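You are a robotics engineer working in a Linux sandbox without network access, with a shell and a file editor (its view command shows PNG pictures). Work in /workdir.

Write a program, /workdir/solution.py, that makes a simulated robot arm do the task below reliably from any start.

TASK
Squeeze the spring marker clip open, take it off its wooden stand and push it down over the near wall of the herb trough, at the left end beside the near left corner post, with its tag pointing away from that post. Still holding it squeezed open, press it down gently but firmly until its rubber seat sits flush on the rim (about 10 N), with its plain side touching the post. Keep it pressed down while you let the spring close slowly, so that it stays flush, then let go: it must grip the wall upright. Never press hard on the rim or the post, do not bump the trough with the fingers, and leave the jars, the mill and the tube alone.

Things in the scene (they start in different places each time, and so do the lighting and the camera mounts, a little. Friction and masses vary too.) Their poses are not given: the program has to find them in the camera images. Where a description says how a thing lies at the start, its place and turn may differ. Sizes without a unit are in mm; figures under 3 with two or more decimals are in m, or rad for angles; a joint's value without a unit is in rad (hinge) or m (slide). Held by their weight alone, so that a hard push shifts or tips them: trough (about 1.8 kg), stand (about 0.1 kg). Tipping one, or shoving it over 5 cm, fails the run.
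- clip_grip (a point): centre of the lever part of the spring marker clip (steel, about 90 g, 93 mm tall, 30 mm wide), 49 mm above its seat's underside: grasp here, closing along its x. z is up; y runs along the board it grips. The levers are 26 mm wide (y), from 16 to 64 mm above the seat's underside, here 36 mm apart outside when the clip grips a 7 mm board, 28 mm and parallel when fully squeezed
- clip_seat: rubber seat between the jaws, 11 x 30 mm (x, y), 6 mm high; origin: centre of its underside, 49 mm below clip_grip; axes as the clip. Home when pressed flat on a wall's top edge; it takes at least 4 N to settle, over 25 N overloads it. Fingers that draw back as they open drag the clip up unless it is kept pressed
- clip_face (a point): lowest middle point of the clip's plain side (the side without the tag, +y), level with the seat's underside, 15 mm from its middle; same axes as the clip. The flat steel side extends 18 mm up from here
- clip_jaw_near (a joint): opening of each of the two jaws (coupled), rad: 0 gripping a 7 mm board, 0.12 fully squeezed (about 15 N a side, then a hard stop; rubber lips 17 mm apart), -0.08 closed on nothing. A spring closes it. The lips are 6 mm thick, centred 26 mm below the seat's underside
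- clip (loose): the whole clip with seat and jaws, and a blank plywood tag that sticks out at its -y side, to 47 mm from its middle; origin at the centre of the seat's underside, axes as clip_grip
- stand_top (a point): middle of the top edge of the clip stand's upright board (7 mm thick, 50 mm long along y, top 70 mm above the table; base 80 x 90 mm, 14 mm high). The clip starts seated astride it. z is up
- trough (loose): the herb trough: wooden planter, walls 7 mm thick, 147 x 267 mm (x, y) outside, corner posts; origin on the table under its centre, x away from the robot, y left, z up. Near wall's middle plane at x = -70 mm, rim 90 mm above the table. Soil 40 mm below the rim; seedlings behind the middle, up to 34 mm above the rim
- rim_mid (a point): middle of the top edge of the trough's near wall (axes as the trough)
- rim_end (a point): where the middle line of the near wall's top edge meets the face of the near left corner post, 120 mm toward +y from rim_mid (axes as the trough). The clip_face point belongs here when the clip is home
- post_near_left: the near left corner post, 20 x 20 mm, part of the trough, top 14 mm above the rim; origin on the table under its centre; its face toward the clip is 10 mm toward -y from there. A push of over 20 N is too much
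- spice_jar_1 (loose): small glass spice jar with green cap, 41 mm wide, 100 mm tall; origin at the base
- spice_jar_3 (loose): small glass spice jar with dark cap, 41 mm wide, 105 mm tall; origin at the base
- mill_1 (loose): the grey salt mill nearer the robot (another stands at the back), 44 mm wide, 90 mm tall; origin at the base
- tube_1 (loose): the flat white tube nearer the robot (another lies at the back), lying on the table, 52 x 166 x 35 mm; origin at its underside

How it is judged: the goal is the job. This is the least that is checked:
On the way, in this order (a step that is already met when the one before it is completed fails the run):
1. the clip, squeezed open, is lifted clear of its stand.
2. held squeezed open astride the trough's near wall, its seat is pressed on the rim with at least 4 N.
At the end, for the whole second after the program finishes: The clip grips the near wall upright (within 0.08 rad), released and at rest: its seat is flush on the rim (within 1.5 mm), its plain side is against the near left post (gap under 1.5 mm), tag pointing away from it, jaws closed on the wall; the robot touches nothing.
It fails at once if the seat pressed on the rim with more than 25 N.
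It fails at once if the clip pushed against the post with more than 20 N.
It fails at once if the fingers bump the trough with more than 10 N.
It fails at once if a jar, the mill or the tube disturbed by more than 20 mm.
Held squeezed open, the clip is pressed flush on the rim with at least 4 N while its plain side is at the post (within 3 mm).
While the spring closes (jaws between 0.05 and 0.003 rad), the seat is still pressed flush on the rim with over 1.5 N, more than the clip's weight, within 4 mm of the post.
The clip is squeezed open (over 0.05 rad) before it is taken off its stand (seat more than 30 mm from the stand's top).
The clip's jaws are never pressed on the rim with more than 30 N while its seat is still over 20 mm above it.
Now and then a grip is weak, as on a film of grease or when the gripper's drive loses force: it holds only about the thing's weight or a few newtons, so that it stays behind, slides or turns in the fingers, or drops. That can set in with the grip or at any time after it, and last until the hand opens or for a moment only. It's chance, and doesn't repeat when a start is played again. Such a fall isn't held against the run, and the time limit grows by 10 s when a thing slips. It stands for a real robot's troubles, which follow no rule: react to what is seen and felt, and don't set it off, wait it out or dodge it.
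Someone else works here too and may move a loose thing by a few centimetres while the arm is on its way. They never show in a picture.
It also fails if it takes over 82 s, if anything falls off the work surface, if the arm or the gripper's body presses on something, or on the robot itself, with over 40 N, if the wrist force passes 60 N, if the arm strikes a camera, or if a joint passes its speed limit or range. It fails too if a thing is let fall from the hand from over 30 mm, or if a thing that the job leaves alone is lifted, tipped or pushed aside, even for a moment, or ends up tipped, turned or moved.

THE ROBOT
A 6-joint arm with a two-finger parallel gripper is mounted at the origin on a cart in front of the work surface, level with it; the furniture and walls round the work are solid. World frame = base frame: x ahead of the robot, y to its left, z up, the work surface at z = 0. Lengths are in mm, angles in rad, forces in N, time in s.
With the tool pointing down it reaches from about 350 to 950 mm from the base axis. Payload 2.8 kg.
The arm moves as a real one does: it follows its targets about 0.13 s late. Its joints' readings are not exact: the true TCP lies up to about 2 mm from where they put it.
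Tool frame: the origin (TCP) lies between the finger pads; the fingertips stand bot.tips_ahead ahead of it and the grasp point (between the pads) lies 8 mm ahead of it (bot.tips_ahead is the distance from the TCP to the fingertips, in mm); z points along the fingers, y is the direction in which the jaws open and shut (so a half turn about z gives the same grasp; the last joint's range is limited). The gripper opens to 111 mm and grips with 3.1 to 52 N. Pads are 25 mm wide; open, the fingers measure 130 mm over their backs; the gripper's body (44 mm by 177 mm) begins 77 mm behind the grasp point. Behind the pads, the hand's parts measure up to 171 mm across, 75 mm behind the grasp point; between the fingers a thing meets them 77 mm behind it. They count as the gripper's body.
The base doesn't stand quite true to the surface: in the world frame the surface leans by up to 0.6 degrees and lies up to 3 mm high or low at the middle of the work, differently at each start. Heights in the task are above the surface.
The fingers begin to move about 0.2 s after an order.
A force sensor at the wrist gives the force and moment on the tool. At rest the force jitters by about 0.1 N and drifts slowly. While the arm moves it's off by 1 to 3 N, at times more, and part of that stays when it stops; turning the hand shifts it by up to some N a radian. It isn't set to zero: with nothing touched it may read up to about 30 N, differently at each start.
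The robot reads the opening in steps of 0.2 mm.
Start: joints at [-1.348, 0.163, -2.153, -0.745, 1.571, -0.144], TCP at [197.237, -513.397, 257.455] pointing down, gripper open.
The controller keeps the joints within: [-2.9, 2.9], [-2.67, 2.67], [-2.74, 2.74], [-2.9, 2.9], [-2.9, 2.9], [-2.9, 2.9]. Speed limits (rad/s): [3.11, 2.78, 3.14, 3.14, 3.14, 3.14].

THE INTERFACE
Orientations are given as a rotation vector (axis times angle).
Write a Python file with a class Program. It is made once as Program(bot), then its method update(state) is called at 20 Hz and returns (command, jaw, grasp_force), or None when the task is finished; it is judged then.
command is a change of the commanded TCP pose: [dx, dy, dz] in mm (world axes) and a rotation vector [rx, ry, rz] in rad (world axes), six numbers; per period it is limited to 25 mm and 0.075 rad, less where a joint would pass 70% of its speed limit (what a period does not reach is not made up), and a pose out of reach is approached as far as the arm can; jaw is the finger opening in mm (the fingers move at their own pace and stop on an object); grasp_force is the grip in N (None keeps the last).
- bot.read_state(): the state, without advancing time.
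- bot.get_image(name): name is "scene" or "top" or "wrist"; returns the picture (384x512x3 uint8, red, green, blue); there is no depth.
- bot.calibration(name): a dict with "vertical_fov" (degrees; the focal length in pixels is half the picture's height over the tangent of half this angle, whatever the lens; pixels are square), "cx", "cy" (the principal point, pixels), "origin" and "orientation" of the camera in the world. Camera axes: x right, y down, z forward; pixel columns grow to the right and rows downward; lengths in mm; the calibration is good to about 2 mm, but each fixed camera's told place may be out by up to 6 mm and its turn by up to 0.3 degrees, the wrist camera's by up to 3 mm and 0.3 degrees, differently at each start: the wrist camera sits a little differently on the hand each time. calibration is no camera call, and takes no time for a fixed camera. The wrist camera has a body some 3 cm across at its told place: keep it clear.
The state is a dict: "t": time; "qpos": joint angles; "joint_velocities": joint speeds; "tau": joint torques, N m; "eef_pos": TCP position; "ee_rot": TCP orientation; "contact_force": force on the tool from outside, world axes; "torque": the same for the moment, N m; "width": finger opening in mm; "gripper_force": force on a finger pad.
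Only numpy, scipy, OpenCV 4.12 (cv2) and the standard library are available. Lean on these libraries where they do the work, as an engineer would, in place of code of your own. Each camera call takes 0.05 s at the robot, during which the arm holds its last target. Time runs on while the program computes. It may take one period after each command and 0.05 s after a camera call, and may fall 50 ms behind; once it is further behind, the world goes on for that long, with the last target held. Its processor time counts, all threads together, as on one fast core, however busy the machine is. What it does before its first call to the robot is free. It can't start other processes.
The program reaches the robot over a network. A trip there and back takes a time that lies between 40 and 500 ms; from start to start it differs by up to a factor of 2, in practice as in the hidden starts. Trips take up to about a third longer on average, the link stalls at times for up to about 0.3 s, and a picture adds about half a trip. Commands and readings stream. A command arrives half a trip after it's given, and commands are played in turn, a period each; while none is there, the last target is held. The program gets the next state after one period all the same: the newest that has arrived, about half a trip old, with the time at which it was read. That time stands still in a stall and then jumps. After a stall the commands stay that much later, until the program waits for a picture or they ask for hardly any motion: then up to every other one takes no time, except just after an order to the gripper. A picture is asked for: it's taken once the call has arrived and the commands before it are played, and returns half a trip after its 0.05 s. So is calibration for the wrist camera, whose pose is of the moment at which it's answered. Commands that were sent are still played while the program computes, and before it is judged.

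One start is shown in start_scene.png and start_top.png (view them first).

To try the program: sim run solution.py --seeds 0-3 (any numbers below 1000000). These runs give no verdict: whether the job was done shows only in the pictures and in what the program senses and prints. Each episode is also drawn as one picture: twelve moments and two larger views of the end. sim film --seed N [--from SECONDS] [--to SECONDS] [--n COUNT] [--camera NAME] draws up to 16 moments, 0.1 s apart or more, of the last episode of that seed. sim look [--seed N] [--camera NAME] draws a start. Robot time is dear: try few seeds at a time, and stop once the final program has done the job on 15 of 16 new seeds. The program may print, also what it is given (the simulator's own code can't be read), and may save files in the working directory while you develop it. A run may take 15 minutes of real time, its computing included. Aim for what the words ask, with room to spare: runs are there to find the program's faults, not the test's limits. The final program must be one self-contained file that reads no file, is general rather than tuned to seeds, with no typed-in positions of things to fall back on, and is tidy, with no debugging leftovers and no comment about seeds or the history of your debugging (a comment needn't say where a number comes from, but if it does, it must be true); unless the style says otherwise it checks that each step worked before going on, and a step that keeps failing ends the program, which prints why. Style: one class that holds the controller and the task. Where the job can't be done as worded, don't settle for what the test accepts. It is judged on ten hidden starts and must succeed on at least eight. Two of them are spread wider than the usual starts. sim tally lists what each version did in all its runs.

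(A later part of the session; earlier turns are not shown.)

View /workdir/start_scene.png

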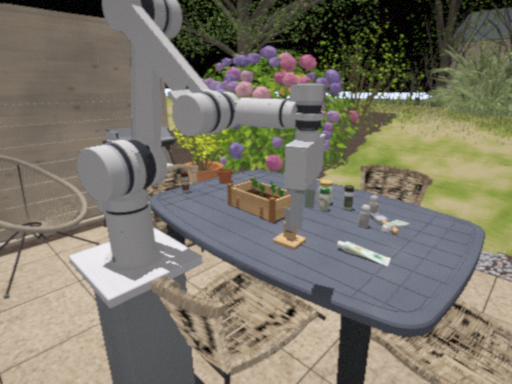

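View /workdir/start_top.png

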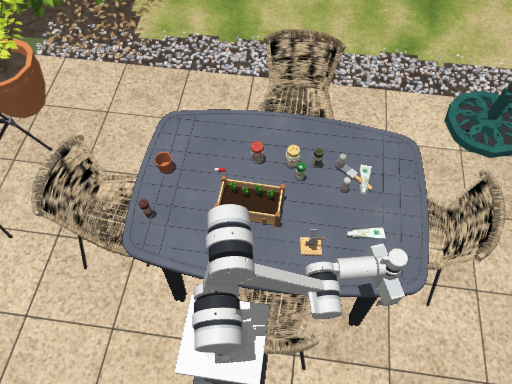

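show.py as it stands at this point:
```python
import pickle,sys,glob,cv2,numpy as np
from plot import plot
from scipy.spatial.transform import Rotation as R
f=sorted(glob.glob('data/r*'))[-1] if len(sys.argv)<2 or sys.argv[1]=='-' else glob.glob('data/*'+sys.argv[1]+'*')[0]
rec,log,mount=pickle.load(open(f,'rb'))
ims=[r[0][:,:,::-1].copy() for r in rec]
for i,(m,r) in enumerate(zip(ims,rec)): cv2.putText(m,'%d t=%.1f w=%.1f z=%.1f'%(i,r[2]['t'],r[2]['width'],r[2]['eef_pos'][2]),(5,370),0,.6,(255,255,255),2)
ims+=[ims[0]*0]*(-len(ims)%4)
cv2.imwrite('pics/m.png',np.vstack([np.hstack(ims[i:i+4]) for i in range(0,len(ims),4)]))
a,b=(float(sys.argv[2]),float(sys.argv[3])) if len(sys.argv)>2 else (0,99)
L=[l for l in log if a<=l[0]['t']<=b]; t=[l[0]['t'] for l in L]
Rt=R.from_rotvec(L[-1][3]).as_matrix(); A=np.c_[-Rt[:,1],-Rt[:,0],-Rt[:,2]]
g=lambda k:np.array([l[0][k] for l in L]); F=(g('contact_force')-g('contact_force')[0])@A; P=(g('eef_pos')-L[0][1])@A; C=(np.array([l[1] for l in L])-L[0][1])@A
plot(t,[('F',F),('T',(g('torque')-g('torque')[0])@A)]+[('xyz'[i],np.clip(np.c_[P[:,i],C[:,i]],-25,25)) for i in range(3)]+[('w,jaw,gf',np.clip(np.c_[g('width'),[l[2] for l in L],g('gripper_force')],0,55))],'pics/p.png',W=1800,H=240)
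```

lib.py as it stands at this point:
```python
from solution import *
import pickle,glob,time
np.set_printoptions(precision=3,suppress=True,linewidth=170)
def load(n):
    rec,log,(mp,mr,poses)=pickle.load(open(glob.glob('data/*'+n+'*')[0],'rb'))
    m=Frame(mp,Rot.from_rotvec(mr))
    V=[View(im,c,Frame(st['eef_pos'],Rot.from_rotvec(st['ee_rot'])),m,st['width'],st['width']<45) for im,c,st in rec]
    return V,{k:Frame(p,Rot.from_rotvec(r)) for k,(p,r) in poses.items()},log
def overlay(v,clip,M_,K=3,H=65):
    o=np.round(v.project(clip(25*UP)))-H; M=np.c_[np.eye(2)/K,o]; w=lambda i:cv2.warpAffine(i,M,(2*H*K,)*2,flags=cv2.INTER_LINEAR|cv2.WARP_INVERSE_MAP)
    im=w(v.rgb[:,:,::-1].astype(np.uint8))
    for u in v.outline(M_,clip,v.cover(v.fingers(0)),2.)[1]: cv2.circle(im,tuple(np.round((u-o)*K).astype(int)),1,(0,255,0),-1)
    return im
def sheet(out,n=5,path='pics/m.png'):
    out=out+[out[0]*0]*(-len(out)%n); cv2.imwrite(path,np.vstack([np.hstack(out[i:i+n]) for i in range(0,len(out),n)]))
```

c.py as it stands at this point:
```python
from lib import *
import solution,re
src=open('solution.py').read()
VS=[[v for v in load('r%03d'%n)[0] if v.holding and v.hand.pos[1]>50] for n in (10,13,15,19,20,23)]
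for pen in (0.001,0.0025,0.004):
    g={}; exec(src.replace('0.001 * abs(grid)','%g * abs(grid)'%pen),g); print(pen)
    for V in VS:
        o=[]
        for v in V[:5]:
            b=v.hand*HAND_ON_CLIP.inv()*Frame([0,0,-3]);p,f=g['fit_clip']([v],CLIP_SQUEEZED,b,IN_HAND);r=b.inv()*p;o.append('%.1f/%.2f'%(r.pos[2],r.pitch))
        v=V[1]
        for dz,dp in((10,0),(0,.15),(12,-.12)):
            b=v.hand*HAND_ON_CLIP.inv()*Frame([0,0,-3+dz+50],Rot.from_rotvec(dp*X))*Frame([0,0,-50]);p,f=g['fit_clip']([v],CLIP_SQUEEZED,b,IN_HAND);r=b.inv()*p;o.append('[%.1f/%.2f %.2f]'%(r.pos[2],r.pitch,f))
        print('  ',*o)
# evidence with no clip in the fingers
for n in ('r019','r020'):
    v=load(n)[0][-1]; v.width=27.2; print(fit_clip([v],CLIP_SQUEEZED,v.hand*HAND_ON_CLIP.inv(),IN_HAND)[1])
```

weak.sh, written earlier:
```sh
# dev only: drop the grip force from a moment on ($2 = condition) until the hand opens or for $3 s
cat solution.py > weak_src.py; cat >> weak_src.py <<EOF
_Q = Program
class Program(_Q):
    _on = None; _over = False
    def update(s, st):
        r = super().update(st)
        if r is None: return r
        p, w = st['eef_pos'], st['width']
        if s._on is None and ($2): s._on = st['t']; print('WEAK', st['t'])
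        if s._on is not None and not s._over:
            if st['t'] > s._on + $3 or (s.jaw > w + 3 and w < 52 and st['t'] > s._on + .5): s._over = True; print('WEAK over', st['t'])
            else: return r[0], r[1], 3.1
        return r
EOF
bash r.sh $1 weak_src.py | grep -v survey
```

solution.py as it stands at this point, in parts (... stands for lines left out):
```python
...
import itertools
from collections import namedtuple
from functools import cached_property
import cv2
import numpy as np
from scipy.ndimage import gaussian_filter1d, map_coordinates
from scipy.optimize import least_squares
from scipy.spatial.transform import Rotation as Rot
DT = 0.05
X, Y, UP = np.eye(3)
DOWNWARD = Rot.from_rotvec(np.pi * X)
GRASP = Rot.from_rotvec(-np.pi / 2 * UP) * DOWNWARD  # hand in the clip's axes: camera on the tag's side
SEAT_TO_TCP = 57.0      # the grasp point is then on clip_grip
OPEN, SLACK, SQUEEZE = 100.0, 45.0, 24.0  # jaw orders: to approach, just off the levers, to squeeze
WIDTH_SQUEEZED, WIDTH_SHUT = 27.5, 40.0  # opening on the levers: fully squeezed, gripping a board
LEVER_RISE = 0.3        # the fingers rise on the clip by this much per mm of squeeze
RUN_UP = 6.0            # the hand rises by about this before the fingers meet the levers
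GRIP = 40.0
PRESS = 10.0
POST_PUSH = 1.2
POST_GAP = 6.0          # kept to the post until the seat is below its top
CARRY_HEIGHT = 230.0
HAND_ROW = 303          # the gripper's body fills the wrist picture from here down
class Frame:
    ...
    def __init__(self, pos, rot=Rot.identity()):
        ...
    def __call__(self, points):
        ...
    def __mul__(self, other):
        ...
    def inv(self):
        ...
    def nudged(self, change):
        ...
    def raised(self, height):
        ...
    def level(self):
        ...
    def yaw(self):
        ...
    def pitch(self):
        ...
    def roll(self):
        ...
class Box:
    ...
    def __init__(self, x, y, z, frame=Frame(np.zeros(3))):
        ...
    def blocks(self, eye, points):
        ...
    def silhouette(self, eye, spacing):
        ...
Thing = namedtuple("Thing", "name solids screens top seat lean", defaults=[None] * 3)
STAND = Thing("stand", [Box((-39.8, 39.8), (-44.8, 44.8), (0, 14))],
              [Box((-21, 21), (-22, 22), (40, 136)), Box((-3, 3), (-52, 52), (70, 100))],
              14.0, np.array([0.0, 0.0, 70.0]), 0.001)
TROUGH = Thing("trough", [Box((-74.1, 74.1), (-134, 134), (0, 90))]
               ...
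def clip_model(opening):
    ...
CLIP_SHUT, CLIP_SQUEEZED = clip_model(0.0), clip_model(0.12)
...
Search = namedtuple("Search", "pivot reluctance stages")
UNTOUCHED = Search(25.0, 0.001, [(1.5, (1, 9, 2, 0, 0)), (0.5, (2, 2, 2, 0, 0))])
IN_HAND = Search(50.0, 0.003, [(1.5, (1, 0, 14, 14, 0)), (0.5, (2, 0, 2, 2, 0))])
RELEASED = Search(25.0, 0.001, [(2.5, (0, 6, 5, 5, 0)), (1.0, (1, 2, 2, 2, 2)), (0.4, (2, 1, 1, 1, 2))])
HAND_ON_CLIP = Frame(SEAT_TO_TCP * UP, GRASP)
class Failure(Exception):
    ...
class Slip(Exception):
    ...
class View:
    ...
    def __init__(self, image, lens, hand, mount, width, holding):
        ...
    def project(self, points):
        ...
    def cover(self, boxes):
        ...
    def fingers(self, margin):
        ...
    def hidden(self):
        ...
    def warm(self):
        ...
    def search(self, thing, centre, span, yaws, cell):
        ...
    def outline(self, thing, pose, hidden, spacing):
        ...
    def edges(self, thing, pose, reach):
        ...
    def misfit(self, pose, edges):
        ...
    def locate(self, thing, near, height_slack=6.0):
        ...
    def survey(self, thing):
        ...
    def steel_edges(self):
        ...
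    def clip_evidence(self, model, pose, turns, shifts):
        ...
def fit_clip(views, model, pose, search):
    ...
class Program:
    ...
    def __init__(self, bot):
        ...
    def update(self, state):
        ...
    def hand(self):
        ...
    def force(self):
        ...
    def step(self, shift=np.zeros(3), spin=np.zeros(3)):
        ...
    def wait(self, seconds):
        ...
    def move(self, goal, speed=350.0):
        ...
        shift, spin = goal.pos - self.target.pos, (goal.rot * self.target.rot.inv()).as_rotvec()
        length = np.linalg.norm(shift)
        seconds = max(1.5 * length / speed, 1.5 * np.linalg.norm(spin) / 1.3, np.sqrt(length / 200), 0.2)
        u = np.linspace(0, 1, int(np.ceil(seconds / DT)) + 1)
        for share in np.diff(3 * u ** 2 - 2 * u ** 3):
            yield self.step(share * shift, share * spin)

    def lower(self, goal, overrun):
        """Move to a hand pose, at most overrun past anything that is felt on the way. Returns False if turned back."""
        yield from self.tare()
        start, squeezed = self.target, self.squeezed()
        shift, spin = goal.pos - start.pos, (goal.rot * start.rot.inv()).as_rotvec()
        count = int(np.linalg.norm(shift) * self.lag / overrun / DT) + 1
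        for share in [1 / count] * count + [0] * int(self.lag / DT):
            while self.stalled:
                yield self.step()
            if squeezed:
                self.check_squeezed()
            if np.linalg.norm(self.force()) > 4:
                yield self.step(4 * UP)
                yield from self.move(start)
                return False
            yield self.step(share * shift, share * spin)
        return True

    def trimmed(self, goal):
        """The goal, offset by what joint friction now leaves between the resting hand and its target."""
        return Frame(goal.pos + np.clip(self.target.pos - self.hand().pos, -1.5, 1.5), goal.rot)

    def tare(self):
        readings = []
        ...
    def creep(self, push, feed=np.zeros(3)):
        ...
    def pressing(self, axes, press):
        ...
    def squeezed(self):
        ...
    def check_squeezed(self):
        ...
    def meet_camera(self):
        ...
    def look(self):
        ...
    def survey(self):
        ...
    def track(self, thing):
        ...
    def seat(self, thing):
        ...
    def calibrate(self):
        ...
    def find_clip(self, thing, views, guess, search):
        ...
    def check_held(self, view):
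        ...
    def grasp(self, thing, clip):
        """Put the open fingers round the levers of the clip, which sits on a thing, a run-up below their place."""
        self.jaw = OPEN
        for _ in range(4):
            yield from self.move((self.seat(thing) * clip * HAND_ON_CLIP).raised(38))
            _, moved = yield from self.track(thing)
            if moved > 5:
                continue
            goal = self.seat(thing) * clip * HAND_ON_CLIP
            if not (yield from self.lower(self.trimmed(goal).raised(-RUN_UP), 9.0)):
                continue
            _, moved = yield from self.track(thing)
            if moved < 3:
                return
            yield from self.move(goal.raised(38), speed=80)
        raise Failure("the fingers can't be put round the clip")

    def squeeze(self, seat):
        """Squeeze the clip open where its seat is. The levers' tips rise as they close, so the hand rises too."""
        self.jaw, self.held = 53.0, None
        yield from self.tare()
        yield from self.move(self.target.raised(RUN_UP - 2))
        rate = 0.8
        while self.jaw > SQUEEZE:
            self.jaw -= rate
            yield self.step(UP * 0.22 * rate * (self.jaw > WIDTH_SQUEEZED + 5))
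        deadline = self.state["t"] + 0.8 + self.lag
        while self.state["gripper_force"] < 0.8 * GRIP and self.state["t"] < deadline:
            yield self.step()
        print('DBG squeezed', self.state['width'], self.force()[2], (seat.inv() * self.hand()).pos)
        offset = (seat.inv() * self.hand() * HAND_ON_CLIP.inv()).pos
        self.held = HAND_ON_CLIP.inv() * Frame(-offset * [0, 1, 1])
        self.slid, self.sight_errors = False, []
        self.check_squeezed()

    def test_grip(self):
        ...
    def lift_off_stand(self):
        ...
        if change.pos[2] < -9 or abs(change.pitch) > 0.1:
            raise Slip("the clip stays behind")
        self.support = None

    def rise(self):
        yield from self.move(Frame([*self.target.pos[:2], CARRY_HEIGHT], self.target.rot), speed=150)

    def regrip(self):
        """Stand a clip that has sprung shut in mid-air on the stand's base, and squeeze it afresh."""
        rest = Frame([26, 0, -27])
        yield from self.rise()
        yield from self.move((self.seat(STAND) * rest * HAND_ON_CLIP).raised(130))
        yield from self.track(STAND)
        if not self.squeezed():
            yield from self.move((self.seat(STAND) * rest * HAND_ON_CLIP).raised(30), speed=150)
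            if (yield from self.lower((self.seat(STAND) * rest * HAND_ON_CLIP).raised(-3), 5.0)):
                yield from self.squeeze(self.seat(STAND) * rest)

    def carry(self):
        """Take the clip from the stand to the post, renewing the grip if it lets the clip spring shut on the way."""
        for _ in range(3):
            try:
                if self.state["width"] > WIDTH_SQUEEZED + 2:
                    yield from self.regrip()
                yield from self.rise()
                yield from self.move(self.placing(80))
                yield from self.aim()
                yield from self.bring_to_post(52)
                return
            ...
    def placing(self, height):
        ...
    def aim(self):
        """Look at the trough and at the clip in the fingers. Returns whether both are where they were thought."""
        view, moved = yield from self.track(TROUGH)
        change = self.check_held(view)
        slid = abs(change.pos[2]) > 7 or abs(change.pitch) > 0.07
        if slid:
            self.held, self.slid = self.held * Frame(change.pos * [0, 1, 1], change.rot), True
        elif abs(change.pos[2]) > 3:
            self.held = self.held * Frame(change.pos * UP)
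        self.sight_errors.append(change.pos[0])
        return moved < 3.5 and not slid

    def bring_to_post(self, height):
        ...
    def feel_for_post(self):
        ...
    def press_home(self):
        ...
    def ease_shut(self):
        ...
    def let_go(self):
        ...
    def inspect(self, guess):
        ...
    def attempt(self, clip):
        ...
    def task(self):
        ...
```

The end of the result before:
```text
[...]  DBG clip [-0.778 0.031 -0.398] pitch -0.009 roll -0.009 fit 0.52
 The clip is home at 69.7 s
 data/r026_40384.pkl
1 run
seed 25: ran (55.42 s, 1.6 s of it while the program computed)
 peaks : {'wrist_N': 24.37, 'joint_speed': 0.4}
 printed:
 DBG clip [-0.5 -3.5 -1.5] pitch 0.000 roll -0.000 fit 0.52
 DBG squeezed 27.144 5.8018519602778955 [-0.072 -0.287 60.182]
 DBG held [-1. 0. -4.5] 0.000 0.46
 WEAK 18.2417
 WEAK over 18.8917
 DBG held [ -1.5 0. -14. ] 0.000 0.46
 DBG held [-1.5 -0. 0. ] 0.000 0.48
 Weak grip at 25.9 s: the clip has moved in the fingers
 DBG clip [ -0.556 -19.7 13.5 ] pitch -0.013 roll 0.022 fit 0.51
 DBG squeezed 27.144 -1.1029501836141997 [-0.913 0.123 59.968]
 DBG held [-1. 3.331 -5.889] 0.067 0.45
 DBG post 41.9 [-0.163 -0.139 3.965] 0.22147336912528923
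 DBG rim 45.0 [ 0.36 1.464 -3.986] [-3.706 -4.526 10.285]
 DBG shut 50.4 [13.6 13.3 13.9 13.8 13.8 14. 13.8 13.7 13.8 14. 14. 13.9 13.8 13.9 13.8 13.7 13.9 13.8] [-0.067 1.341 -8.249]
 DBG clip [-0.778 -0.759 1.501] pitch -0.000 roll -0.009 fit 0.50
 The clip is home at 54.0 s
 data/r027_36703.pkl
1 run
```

```bash
cd /workdir; python3 - <<'E'
s=open('solution.py').read()
def between(a,b,new):
    global s
    i=s.index(a); j=s.index(b,i) if b else len(s); s=s[:i]+new+s[j:]
def rep(a,b):
    global s
    assert a in s,a
    s=s.replace(a,b)
between("    def lower(","    def trimmed",'''    def lower(self, goal, overrun, recoil=5.0):
        """Move down to a hand pose, at most overrun past anything that is felt. Returns False if it recoils from that."""
        yield from self.tare()
        squeezed = self.squeezed()
        shift, spin = goal.pos - self.target.pos, (goal.rot * self.target.rot.inv()).as_rotvec()
        count = int(np.linalg.norm(shift) * self.lag / overrun / DT) + 1
        for share in [1 / count] * count + [0] * int(self.lag / DT):
            while self.stalled:
                yield self.step()
            if squeezed:
                self.check_squeezed()
            if np.linalg.norm(self.force()) > 4:
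                yield self.step(recoil * UP)
                return False
            yield self.step(share * shift, share * spin)
        return True

''')
rep("""            if not (yield from self.lower(self.trimmed(goal).raised(-RUN_UP), 9.0)):
                continue
            _, moved = yield from self.track(thing)
            if moved < 3:
                return
""","""            if (yield from self.lower(self.trimmed(goal).raised(-RUN_UP), 9.0)):
                _, moved = yield from self.track(thing)
                if moved < 3:
                    return
""")
between("    def regrip","    def carry",'''    def regrip(self):
        """Stand a clip that has sprung shut in mid-air on the stand's base, between the fingers, and squeeze it afresh."""
        rest = Frame([26, 0, -27])
        yield from self.rise()
        yield from self.move((self.seat(STAND) * rest * HAND_ON_CLIP).raised(130))
        yield from self.track(STAND)
        if self.squeezed():
            return
        rest = self.seat(STAND) * rest
        yield from self.move((rest * HAND_ON_CLIP).raised(32), speed=150)
        yield from self.lower(rest * HAND_ON_CLIP, 4.0, recoil=0.0)
        self.jaw = SLACK + 8
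        yield from self.wait(0.2 + self.lag)
        yield from self.move((rest * HAND_ON_CLIP).raised(-3), speed=40)
        yield from self.squeeze(rest)

''')
rep("self.jaw, self.held = 53.0, None","self.jaw = SLACK + 8")
rep("abs(change.pos[2]) > 7 or abs(change.pitch) > 0.07","abs(change.pos[2]) > 8 or abs(change.pitch) > 0.09")
rep("self.held * Frame(change.pos * UP)","self.held * Frame(change.pos * UP / 2)  # neither the sight nor the belief is better")
open('solution.py','w').write(s)
E
sed -i 's/(s.jaw > w + 3 and w < 52 and st\[.t.\] > s._on + .5)/(s.jaw > w + 3 and (w < 52 or s.jaw > 90) and st["t"] > s._on + .2 and (s._on < 13) <= (st["t"] > s._on + 2))/; s/st\["t"\]/st['"'t'"']/g' weak.sh;  bash weak.sh 23 "w < 30 and p[2] > 215 and p[1] > -100" 99;  bash weak.sh 26 "32 < w < 34 and s.support is TROUGH" 99; python3 show.py r028
```

View /workdir/pics/m.png

```text
seed 23: ran (71.16 s, 1.82 s of it while the program computed)
 peaks : {'wrist_N': 22.14, 'joint_speed': 0.4}; upsets: ['trough was moved 27 mm at 18.1 s']
 printed:
 DBG clip [-1. -0.5 -2. ] pitch 0.000 roll -0.000 fit 0.51
 DBG squeezed 27.144 -1.3306690006625497 [-0.029 1.914 61.344]
 DBG held [1. 0.556 0.003] 0.011 0.46
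 WEAK 17.9667
 DBG held [-2.5 -1.666 -4.472] -0.033 0.18
 Weak grip at 19.7 s: the opening is 47.0 mm
 WEAK over 25.775
 DBG squeezed 27.612000000000002 -0.9862408849082824 [ 0.133 -0.706 63.019]
 DBG held [ -2.5 3.364 -15.388] 0.067 0.32
 DBG held [-2.5 0. 0. ] 0.000 0.35
 Weak grip at 38.6 s: the clip has moved in the fingers
 DBG clip [ -2.537 -20.507 17.448] pitch 0.000 roll 0.062 fit 0.42
 DBG squeezed 27.299999999999997 -0.9090720680982257 [-1.371 0.518 59.166]
 DBG held [0. 0. 3.] 0.000 0.42
 DBG post 56.5 [0.559 3.55 4.867] 0.17636384154896145
 DBG rim 60.5 [ 0.886 4.485 -4.605] [-3.54 -6.559 10.358]
 DBG shut 66.2 [11.9 12. 12.2 12.2 12.2 12.7 12.8 11.5 12.3 12.2 12.4 12.5 12.8 11.7 12.1 11.6 11. 10.3] [ 0.349 4.555 -9.406]
 DBG clip [-0.222 -0.834 2.484] pitch -0.056 roll 0.009 fit 0.50
 The clip is home at 69.6 s
 data/r028_70100.pkl
1 run
seed 26: ran (60.78 s, 1.39 s of it while the program computed)
 peaks : {'wrist_N': 17.32, 'joint_speed': 0.4}
 printed:
 DBG clip [-0.5 -4. -4. ] pitch 0.000 roll -0.000 fit 0.54
 DBG squeezed 27.144 -0.13536750727864 [ 0.201 0.428 61.739]
 DBG held [ 0.5 1.7 -3.972] 0.033 0.45
 DBG held [0.5 1.666 0.028] 0.033 0.46
 DBG held [0.5 1.666 0.028] 0.033 0.45
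 DBG post 27.2 [ 0.573 -0.399 7.715] 0.10326534031989804
 DBG rim 30.4 [ 0.691 0.413 -0.856] [-6.945 -5.562 13.764]
 WEAK 32.6333
 DBG shut 32.7 [] [ 1.211 1.297 -2.071]
 WEAK over 32.875
 DBG clip [-0.622 -0.203 1.501] pitch 0.000 roll 0.009 fit 0.52
 DBG squeezed 27.144 15.485357021840334 [ 0.256 -0.919 61.127]
 DBG held [0. 0.556 0.003] 0.011 0.51
 DBG post 48.5 [-0.597 0.08 5.375] 0.28886415083743844
 DBG rim 50.4 [0.771 0.786 1.403] [-4.41 -6.407 15.744]
 DBG shut 55.8 [14. 13.8 13.8 13.9 13.7 14.1 14.1 13.4 14.4 13.8 14. 13.9 13.7 13.6 13.4 12.8 12.4 11.8] [-0.228 0.841 -2.306]
 DBG clip [-0.6 -0.281 0.501] pitch -0.009 roll 0.000 fit 0.51
 The clip is home at 59.3 s
 data/r029_86356.pkl
1 run
```

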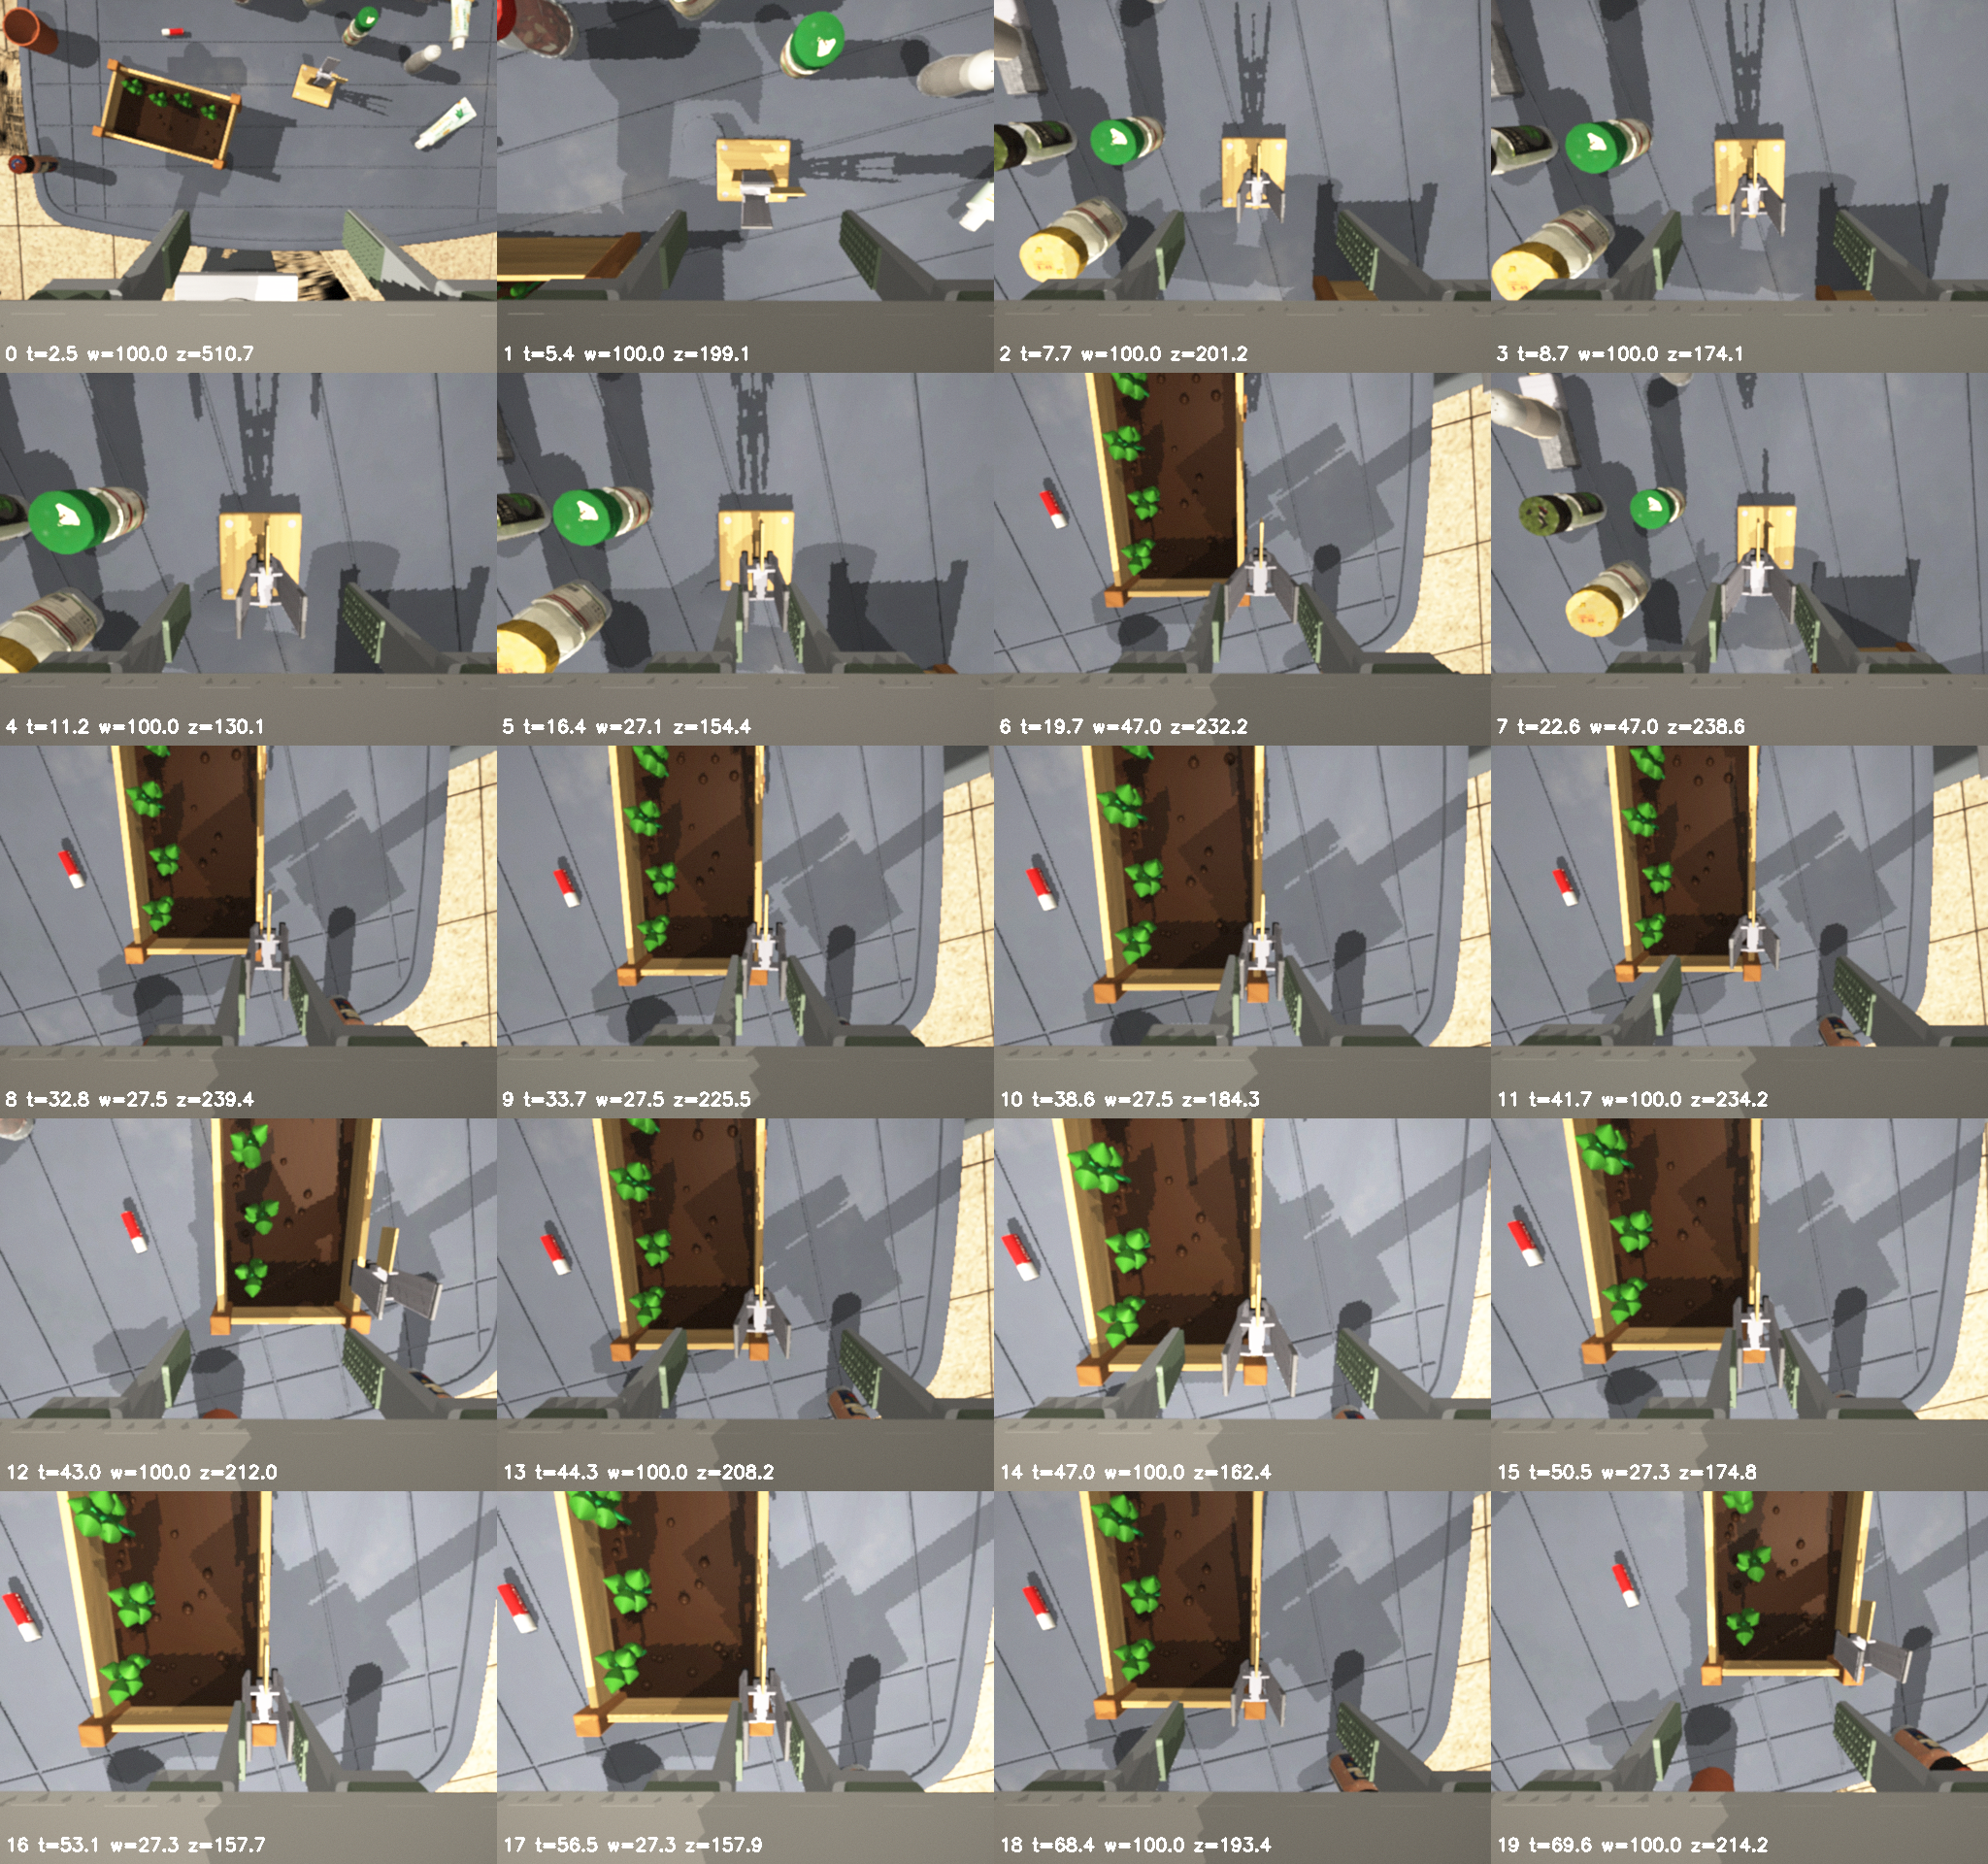

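```bash
cd /workdir; cat > c.py <<'E'
from lib import *
out=[]
B=Search(25.,0.0005,[(2.5,(0,5,4,4,1)),(1.2,(1,2,2,2,2)),(.8,(1,2,2,2,2)),(.4,(1,1,1,1,1))])
for n,i,y in(('r028',11,-18),('r028',18,0),('r027',-10,-18),('r023',-10,-18),('r019',-2,0),('r020',-2,0)):
    V,P,_=load(n); 
    if i==-10: i=[k for k in range(6,len(V)) if not V[k].holding][0]
    vs=[V[i],V[i+1]]; T,_=V[i].locate(TROUGH,P['trough']);T=(T*Frame(TROUGH.seat)).level()
    for S in(RELEASED,B):
        t=time.time();p,f=fit_clip(vs,CLIP_SHUT,T*Frame([0,y,5*(y<0)]),S);r=T.inv()*p;print(n,r.pos,'%.3f %.3f %.3f  %.2fs'%(r.pitch,r.roll,f,time.time()-t))
    out+=[overlay(v,p,CLIP_SHUT) for v in vs]
sheet(out,4)
E
python3 c.py
```

View /workdir/pics/m.png

```text
r028 [ -1.915 -21.446  19.932] -0.022 0.053 0.463  0.56s
r028 [ -1.943 -21.122  19.477] -0.009 0.056 0.456  0.42s
r028 [-0.222 -0.822  1.907] -0.056 0.009 0.497  0.51s
r028 [-0.229 -0.589  2.495] -0.056 0.009 0.496  0.48s
r027 [ -1.693 -18.378  10.408] 0.009 0.044 0.491  0.47s
r027 [ -0.666 -19.646  13.746] -0.011 0.027 0.505  0.46s
r023 [ -1.369 -21.81   18.94 ] -0.056 0.031 0.486  0.40s
r023 [ -1.424 -21.666  19.03 ] -0.056 0.027 0.482  0.45s
r019 [-0.342  1.    -0.398] 0.000 0.013 0.463  0.36s
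r019 [ 0.185  0.8   -0.006] 0.000 0.009 0.466  0.48s
r020 [-0.622 -1.1    1.101] -0.000 0.009 0.518  0.34s
r020 [-0.615 -1.3    1.694] -0.000 0.009 0.518  0.44s
```

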